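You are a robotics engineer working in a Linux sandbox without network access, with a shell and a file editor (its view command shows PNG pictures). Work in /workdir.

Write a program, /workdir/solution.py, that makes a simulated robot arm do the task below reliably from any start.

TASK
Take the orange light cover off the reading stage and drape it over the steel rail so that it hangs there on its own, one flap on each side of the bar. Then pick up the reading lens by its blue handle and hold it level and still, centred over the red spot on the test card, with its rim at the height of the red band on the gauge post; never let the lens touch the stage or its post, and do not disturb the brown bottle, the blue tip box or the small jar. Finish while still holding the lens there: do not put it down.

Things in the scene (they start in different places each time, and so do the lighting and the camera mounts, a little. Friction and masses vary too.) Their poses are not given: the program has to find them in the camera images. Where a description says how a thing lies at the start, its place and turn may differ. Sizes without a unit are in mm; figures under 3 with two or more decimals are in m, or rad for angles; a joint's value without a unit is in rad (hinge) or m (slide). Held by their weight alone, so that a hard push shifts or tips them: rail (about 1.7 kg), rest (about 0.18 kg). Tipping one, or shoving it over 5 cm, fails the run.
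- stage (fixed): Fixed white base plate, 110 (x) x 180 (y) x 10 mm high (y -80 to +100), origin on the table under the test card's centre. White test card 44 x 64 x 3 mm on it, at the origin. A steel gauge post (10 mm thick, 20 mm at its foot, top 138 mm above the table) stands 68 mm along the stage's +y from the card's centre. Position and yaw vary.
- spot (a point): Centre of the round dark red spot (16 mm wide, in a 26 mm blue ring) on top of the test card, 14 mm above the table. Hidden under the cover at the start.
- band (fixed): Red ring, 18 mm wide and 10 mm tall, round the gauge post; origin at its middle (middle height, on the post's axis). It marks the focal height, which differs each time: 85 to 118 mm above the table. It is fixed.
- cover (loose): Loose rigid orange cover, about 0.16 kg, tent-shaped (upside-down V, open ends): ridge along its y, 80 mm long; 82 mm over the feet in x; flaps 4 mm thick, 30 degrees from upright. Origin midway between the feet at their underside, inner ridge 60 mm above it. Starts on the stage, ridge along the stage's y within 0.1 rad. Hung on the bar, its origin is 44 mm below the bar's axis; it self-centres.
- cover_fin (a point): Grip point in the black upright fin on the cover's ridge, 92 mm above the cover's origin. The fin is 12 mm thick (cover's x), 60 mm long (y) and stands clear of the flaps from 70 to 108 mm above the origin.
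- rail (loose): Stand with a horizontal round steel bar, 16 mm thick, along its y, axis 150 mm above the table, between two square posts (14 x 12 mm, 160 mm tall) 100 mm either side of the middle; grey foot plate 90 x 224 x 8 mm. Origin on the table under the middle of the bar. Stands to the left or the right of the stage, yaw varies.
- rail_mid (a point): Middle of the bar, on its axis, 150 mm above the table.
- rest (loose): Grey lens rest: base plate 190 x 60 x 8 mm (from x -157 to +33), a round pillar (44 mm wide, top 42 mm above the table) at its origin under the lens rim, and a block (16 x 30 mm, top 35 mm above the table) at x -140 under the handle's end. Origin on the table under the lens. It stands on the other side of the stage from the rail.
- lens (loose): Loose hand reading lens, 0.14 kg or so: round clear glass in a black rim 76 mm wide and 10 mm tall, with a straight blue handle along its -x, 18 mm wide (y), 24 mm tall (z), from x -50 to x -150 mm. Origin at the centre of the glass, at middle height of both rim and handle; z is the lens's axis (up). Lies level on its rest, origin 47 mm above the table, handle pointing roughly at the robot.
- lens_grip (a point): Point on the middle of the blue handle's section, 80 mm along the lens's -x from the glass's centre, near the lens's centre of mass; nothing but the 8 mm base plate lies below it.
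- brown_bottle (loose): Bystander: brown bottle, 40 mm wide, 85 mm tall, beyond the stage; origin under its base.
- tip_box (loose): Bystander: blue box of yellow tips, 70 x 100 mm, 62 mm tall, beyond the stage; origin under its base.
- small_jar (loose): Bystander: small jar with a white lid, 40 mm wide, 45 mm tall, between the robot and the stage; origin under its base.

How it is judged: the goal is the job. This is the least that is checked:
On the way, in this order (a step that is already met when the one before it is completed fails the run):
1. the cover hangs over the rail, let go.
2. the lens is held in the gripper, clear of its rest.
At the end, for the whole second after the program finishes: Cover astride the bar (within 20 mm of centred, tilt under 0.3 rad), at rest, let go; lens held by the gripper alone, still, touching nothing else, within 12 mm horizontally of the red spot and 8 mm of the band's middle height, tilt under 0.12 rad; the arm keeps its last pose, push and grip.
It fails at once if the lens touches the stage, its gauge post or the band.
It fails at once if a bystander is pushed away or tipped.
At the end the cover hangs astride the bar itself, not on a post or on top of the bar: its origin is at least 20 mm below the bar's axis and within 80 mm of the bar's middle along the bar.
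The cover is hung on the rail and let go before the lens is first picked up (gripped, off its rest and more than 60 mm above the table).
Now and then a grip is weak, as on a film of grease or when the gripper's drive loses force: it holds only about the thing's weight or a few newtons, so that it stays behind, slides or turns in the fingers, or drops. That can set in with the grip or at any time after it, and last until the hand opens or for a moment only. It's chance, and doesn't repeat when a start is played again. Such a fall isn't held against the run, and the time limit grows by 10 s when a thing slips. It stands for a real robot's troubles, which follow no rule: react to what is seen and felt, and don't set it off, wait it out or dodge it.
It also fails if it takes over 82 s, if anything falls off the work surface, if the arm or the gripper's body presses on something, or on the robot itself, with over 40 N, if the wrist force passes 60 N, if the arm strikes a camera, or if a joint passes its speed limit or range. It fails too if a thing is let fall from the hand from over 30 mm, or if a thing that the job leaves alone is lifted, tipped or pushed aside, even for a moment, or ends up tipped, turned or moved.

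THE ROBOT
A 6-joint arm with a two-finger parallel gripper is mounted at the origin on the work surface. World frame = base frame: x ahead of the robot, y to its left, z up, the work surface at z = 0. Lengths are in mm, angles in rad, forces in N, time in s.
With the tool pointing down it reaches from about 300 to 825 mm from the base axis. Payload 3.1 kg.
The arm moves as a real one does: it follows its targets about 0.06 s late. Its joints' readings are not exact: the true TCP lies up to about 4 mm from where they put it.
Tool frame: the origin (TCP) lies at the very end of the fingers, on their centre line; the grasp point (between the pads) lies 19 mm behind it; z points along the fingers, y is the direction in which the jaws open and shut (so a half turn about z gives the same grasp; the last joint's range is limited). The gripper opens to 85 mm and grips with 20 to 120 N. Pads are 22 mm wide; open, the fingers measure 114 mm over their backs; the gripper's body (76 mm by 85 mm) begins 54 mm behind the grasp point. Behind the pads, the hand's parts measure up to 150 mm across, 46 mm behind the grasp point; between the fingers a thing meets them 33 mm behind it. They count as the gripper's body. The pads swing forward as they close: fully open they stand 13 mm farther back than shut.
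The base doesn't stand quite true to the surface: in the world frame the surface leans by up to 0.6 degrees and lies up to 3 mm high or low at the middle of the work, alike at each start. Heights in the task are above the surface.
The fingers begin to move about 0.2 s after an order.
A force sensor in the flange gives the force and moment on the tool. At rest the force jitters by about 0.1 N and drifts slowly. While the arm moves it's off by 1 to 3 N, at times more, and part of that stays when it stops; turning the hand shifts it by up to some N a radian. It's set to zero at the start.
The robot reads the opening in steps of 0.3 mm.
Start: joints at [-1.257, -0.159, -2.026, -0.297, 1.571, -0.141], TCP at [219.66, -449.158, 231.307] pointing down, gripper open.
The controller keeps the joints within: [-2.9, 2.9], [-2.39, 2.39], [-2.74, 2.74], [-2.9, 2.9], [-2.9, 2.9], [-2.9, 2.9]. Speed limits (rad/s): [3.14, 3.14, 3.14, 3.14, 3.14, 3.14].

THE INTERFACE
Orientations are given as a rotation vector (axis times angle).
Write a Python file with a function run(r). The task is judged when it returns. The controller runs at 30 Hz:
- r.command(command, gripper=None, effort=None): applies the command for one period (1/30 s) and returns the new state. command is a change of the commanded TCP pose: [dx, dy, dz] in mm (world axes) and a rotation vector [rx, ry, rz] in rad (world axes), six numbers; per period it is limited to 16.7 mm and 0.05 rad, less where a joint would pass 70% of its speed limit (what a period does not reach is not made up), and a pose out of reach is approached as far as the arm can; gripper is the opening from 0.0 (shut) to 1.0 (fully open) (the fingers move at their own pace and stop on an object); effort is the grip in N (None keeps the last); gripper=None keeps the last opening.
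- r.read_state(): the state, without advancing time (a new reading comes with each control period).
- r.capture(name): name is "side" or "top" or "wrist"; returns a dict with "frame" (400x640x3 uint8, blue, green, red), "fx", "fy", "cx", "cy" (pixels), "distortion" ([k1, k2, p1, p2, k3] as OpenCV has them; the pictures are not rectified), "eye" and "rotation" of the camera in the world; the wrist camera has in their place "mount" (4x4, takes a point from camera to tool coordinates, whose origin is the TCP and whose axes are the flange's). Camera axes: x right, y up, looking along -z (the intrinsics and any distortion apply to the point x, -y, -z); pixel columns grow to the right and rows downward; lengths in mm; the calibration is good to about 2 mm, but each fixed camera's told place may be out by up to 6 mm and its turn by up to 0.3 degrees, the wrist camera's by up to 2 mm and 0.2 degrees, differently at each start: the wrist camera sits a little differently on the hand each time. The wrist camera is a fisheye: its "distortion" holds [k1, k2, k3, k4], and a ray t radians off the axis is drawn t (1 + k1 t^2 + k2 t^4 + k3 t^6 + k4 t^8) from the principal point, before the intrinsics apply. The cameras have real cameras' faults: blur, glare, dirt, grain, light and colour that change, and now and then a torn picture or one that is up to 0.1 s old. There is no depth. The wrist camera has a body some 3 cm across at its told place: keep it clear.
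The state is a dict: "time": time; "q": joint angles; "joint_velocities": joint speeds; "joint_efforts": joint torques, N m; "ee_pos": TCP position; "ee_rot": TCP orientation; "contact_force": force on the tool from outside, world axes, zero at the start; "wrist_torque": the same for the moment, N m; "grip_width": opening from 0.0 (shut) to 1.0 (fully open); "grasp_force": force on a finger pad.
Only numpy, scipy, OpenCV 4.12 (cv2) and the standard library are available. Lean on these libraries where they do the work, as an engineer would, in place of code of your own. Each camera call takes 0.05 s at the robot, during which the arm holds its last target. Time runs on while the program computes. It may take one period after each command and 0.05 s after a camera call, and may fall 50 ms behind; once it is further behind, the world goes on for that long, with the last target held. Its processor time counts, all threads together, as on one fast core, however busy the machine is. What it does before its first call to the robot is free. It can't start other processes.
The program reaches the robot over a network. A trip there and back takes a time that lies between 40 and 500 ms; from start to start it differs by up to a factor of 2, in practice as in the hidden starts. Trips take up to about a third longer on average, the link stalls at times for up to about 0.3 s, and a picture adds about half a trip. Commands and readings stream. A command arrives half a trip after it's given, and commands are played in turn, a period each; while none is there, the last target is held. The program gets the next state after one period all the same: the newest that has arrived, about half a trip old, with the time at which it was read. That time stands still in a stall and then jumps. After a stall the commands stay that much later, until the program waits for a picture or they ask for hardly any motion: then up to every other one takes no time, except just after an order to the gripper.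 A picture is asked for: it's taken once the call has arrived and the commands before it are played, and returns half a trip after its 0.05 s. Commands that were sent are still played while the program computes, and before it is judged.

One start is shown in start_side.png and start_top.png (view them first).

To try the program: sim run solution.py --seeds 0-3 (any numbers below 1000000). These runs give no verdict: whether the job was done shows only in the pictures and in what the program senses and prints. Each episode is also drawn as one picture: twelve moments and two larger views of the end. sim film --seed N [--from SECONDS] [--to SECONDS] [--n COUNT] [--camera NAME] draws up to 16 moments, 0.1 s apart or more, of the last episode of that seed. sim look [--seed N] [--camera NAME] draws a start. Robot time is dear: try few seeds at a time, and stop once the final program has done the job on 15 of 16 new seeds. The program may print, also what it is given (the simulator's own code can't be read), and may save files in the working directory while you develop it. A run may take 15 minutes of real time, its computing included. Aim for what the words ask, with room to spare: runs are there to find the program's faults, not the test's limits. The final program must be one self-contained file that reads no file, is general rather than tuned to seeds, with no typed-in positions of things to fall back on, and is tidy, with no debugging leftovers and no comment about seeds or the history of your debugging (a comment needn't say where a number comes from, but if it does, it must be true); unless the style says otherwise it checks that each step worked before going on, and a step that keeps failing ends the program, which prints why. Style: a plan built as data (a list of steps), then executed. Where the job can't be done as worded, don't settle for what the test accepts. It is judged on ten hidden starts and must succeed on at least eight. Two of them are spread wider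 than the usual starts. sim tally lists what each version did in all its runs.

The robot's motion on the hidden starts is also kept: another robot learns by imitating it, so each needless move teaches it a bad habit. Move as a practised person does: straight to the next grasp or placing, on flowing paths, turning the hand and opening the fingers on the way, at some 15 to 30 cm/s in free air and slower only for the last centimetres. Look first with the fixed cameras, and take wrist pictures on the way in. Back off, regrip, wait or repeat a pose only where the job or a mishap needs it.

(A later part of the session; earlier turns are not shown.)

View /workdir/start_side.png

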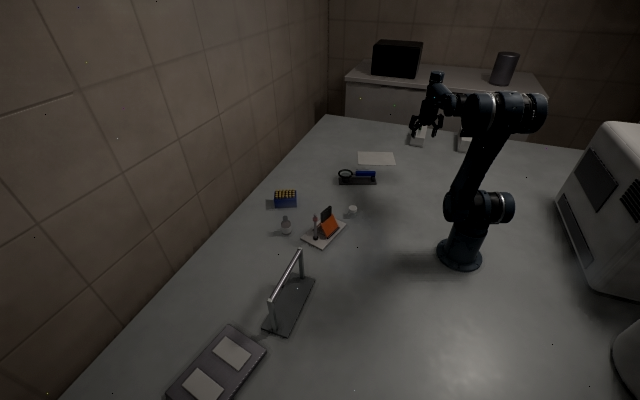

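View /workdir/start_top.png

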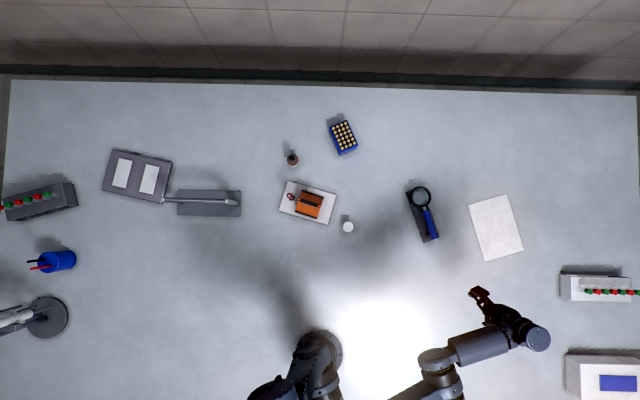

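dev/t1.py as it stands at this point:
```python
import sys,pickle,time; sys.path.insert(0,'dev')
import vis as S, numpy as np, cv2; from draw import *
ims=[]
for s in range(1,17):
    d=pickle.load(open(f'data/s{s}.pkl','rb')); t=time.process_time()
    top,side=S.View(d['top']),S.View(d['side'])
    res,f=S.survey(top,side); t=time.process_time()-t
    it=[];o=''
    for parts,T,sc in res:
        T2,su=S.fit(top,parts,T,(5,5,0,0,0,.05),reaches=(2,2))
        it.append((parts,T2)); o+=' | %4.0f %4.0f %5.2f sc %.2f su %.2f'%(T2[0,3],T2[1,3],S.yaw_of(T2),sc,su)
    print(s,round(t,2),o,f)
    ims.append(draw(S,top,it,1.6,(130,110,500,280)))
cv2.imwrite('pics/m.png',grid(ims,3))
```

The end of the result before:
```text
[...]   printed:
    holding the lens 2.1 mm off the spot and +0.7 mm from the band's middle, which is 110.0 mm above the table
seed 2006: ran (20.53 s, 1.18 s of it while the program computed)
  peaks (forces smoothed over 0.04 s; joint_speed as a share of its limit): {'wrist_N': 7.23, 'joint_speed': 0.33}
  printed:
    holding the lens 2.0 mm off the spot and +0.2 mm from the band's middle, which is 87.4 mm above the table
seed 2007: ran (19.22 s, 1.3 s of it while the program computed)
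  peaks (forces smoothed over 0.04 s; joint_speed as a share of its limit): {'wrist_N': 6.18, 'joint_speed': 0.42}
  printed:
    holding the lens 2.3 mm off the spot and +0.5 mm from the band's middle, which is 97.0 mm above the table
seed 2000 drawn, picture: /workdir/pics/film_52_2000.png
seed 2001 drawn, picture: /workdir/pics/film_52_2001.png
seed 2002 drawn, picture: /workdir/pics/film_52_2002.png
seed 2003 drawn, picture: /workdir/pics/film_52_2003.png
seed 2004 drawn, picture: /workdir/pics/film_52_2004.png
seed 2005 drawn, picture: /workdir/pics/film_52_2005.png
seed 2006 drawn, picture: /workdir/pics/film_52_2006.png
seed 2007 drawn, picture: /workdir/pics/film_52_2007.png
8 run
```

```bash
cd /workdir; cat > dev/ends.py <<'E'
import sys,glob,cv2,numpy as np
ims=[]
for s in sys.argv[1:]:
    f=sorted(glob.glob(f'pics/film_*_{s}.png'))[-1]; im=cv2.imread(f)
    a=np.hstack([cv2.resize(im[675:975,0:520],(390,225)),cv2.resize(im[790:1000,690:1130],(472,225))]); cv2.putText(a,s,(400,20),0,.7,(0,255,255),2); ims.append(a)
cv2.imwrite('pics/m.png',np.vstack([np.hstack(ims[i:i+2]) for i in range(0,len(ims),2)]))
E
python3 dev/ends.py $(seq 2000 2007); sim film --seed 2000 --from 15 --to 26 --n 16 --camera wrist
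```

View /workdir/pics/m.png

```text
picture: /workdir/pics/part_1_2000.png
```

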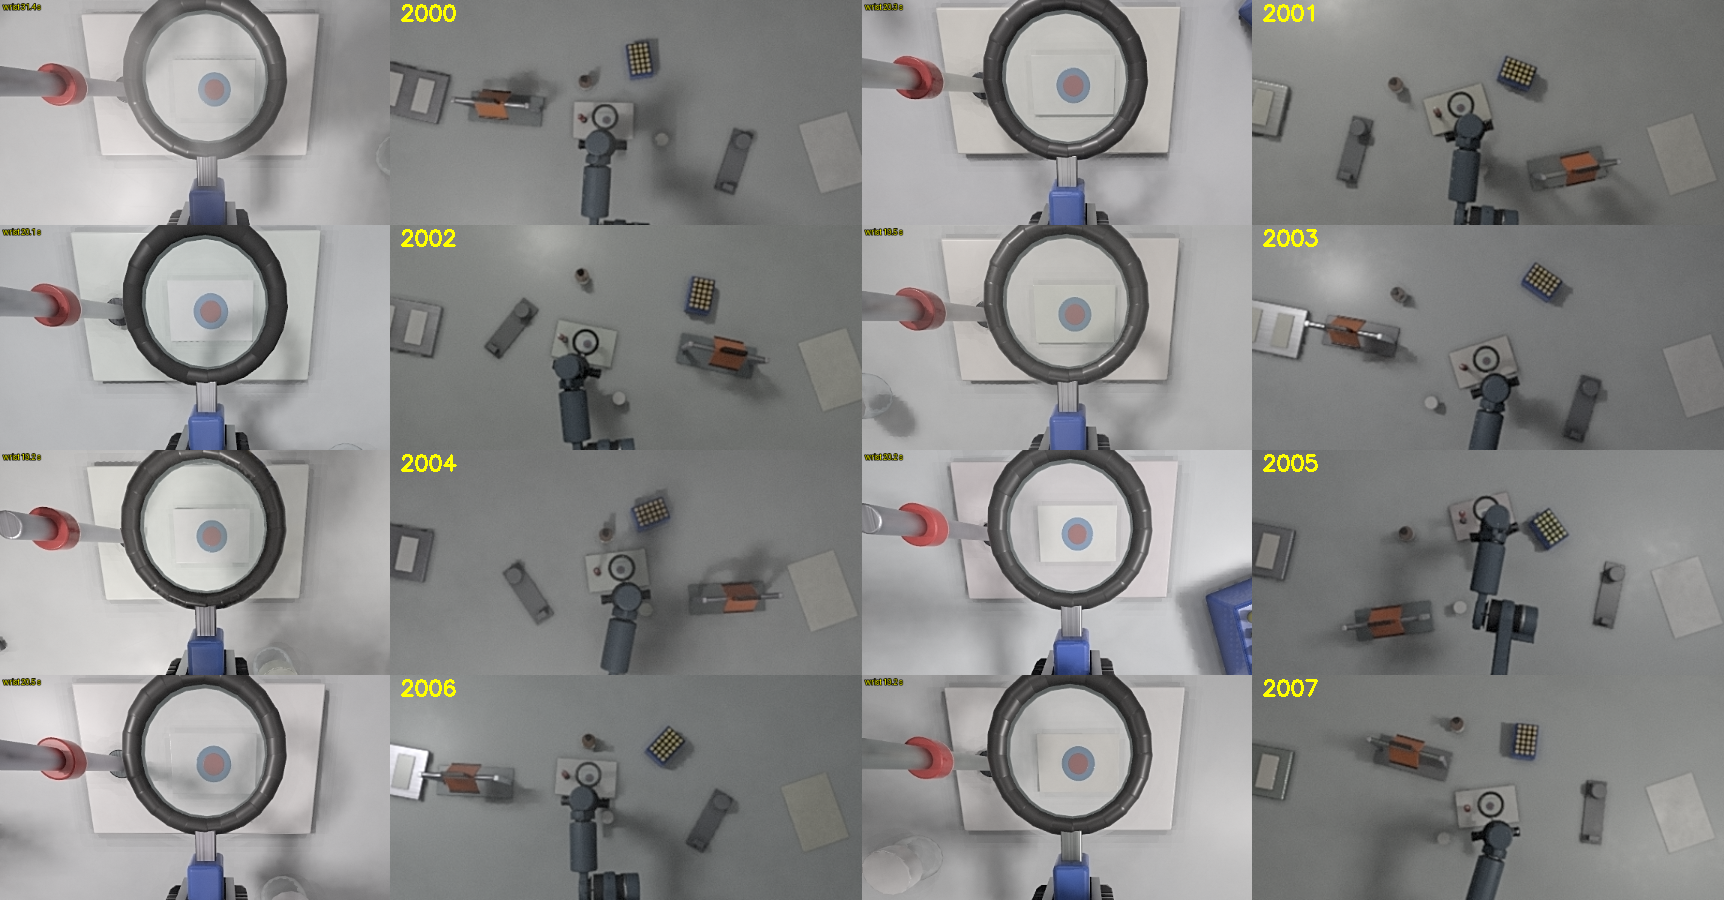

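View /workdir/pics/part_1_2000.png

```bash
cd /workdir; sim run solution.py --seeds 2008-2015 | grep -v -e drawn -e printed; python3 dev/ends.py $(seq 2008 2015); sim tally | tail -3
```

View /workdir/pics/m.png

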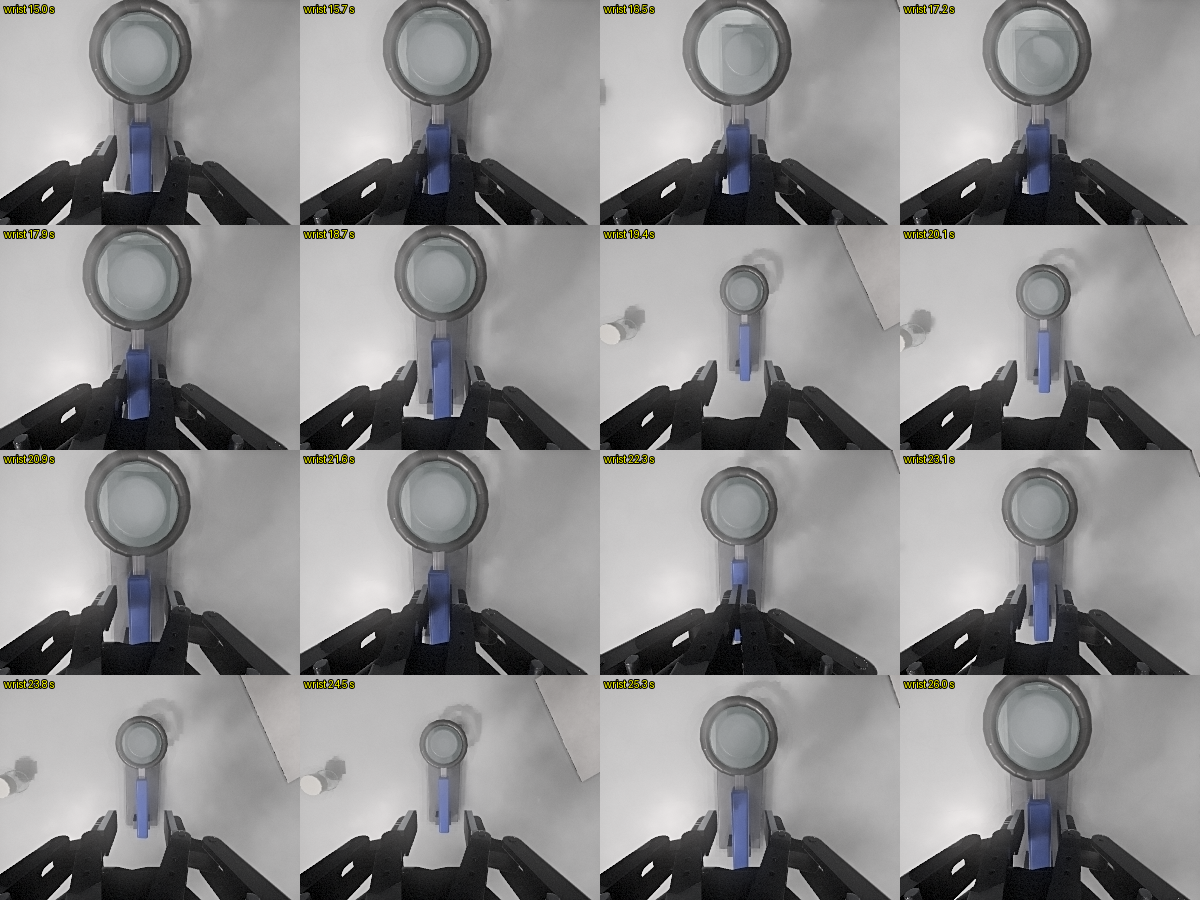

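```text
seed 2008: ran (20.43 s, 1.3 s of it while the program computed)
  peaks (forces smoothed over 0.04 s; joint_speed as a share of its limit): {'wrist_N': 7.06, 'joint_speed': 0.36}
    holding the lens 1.4 mm off the spot and -0.5 mm from the band's middle, which is 117.7 mm above the table
seed 2009: ran (21.0 s, 1.04 s of it while the program computed)
  peaks (forces smoothed over 0.04 s; joint_speed as a share of its limit): {'wrist_N': 7.72, 'joint_speed': 0.32}
    holding the lens 0.9 mm off the spot and +0.1 mm from the band's middle, which is 113.4 mm above the table
seed 2010: ran (19.62 s, 1.29 s of it while the program computed)
  peaks (forces smoothed over 0.04 s; joint_speed as a share of its limit): {'wrist_N': 6.48, 'joint_speed': 0.34}
    holding the lens 2.5 mm off the spot and +0.5 mm from the band's middle, which is 90.5 mm above the table
seed 2011: ran (20.15 s, 1.22 s of it while the program computed)
  peaks (forces smoothed over 0.04 s; joint_speed as a share of its limit): {'wrist_N': 4.84, 'joint_speed': 0.28}
    holding the lens 1.4 mm off the spot and -0.4 mm from the band's middle, which is 90.5 mm above the table
seed 2012: ran (24.4 s, 1.6 s of it while the program computed)
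  peaks (forces smoothed over 0.04 s; joint_speed as a share of its limit): {'wrist_N': 4.78, 'joint_speed': 0.35}
    5.7 s, carry cover: the grip on the cover went weak
    holding the lens 1.8 mm off the spot and -0.2 mm from the band's middle, which is 105.3 mm above the table
seed 2013: ran (20.49 s, 1.28 s of it while the program computed)
  peaks (forces smoothed over 0.04 s; joint_speed as a share of its limit): {'wrist_N': 5.03, 'joint_speed': 0.38}
    holding the lens 2.0 mm off the spot and +0.1 mm from the band's middle, which is 118.2 mm above the table
seed 2014: ran (19.96 s, 1.29 s of it while the program computed)
  peaks (forces smoothed over 0.04 s; joint_speed as a share of its limit): {'wrist_N': 7.0, 'joint_speed': 0.41}
    holding the lens 1.1 mm off the spot and -0.0 mm from the band's middle, which is 107.0 mm above the table
seed 2015: ran (19.34 s, 1.13 s of it while the program computed)
  peaks (forces smoothed over 0.04 s; joint_speed as a share of its limit): {'wrist_N': 7.27, 'joint_speed': 0.42}
    holding the lens 2.3 mm off the spot and +0.2 mm from the band's middle, which is 109.8 mm above the table
8 run
version 6, dev/wrap.py: 6 runs, on seeds 100-105; peak wrist force 7 N, highest fall 1 mm, largest shift of a thing to be left alone 0 mm
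version 7, dev/fault.py: 5 runs, on seeds 1-2,14-16; peak wrist force 40 N, highest fall 54 mm, largest shift of a thing to be left alone 3 mm
version 8, solution.py as it stands: 16 runs, on seeds 2000-2015; peak wrist force 9 N, highest fall 2 mm, largest shift of a thing to be left alone 0 mm
```

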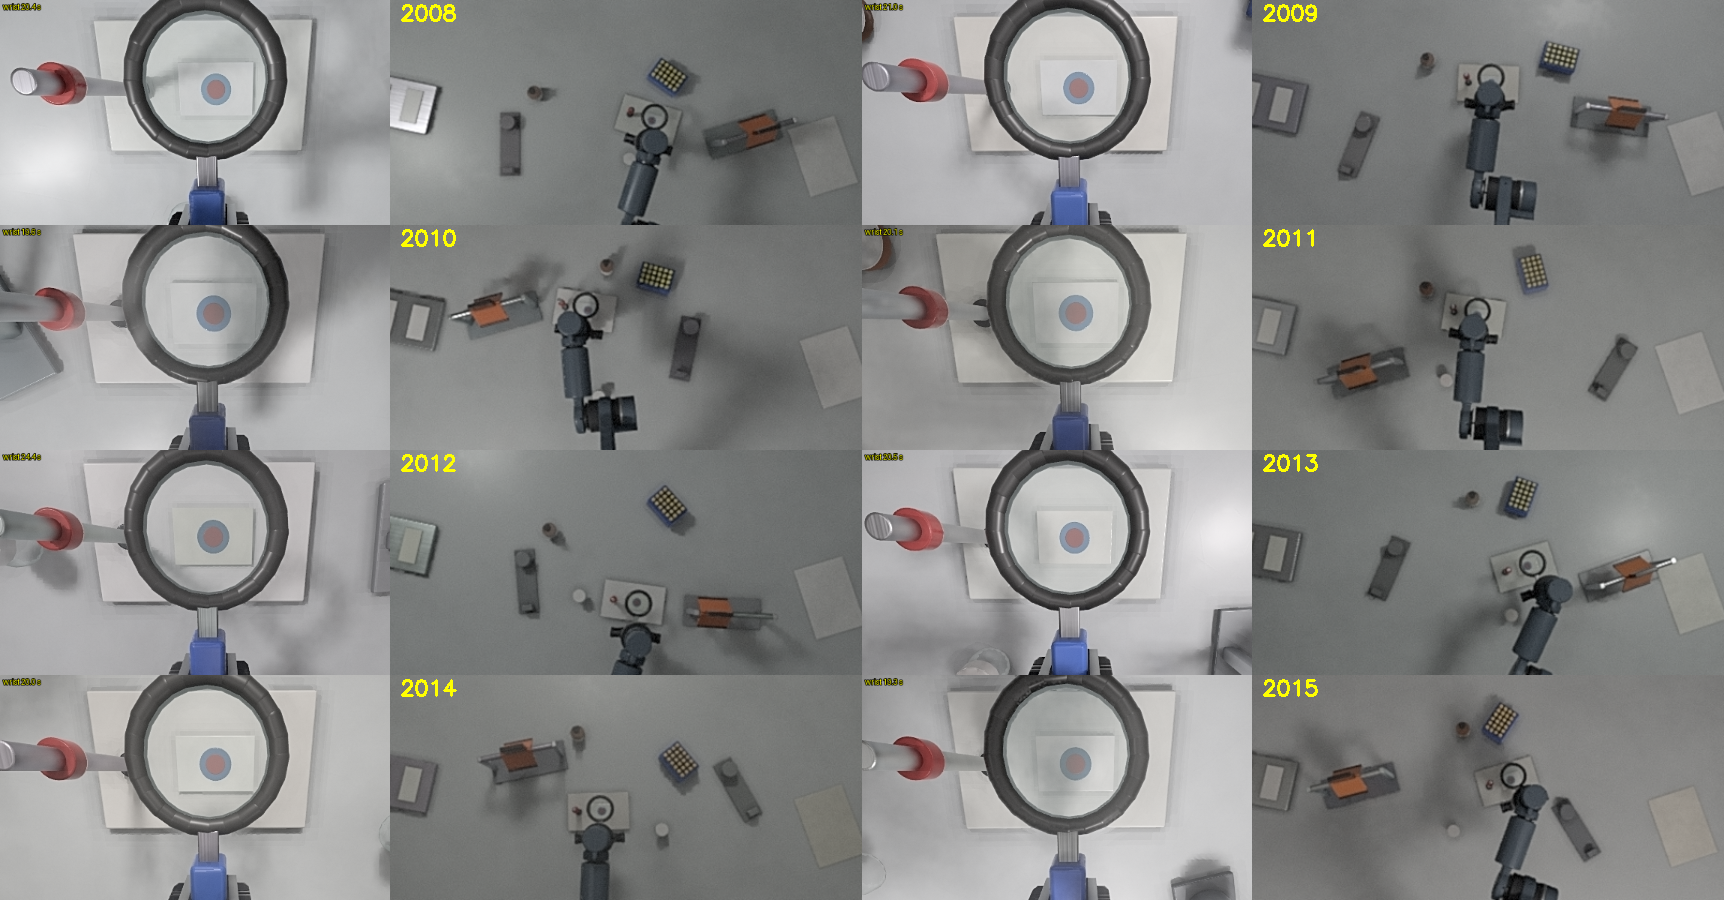

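```bash
cd /workdir; for s in 2012 2010 2004; do p=$(sim film --seed $s --from 18.3 --to 19.2 --n 8 --camera top | awk '{print $2}'); python3 - $p <<'E'
import cv2,sys,numpy as np
im=cv2.imread(sys.argv[1]).astype(float); h,w=im.shape[0]//2,im.shape[1]//4; o=[]
for k in range(8):
    t=im[k//4*h:(k//4+1)*h,k%4*w:(k%4+1)*w][20:h*2//3,w//8:-w//8]; m=np.maximum(t[...,2]-t[...,0]-45,0); y,x=np.indices(m.shape); o.append([(m*x).sum()/m.sum(),(m*y).sum()/m.sum()])
print(sys.argv[1],im.shape,'cover centroid range px',np.ptp(o,axis=0).round(2))
E
done; grep -n -i -E "seed|open\(|pickle|debug|/workdir" solution.py; wc -l solution.py; sim tally | tail -1
```

```text
/workdir/pics/part_2_2012.png (900, 1200, 3) cover centroid range px [nan nan]
/workdir/pics/part_3_2010.png (900, 1200, 3) cover centroid range px [nan nan]
/workdir/pics/part_4_2004.png (900, 1200, 3) cover centroid range px [nan nan]
1010 solution.py
version 8, solution.py as it stands: 16 runs, on seeds 2000-2015; peak wrist force 9 N, highest fall 2 mm, largest shift of a thing to be left alone 0 mm
<stdin>:4: RuntimeWarning: invalid value encountered in scalar divide
<stdin>:4: RuntimeWarning: invalid value encountered in scalar divide
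<stdin>:4: RuntimeWarning: invalid value encountered in scalar divide
```

```bash
cd /workdir; for p in pics/part_2_2012.png pics/part_3_2010.png pics/part_4_2004.png; do python3 - $p <<'E'
import cv2,sys,numpy as np
im=cv2.imread(sys.argv[1]).astype(float); h,w=300,400; o=[]
for k in range(8):
    t=im[k//3*h:(k//3+1)*h,k%3*w:(k%3+1)*w][40:200,40:-30]; m=np.maximum(t[...,2]-t[...,0]-45,0); y,x=np.indices(m.shape); o.append([(m*x).sum()/m.sum(),(m*y).sum()/m.sum()])
print(sys.argv[1],'cover centroid range px',np.ptp(o,axis=0).round(2))
E
done
```

View /workdir/pics/part_3_2010.png

```text
pics/part_2_2012.png cover centroid range px [0.02 0.  ]
pics/part_3_2010.png cover centroid range px [0. 0.]
pics/part_4_2004.png cover centroid range px [0.01 0.01]
```

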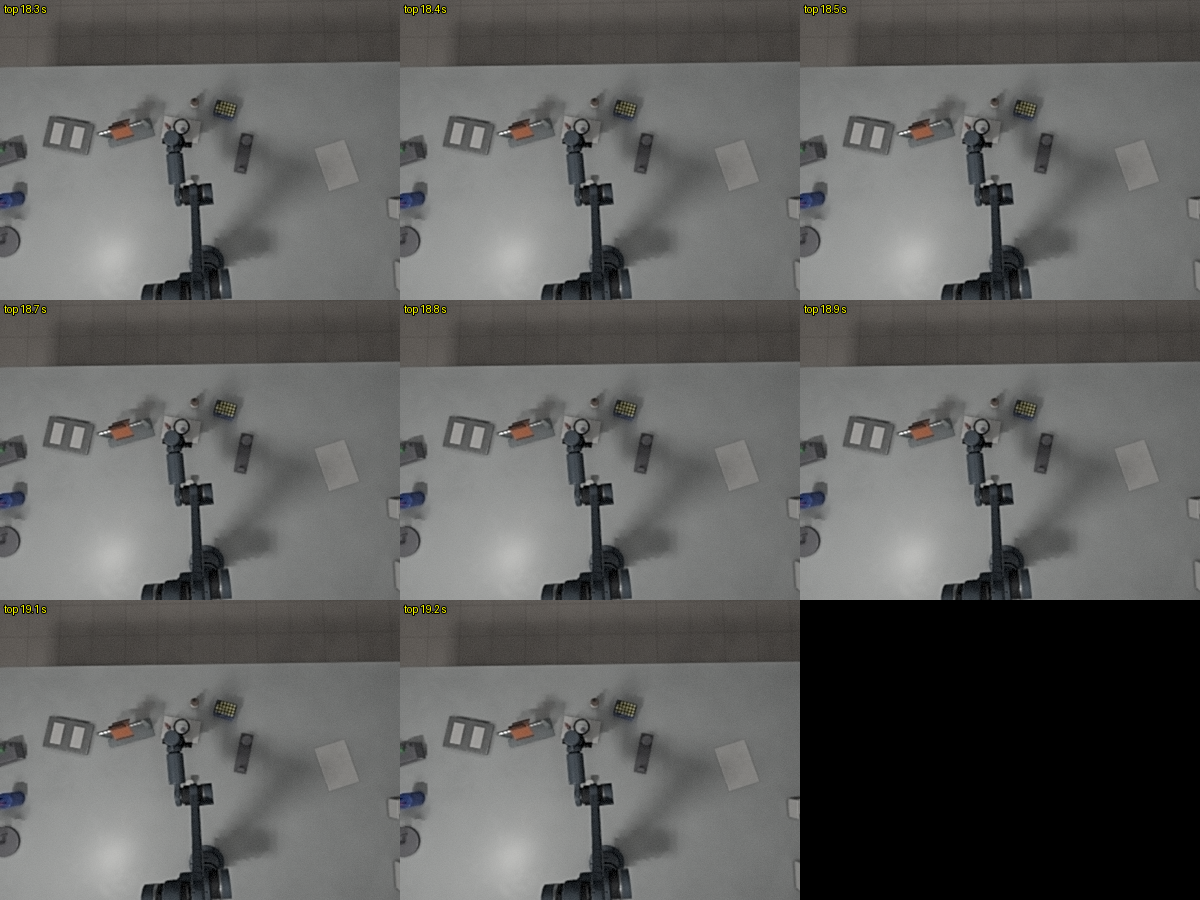

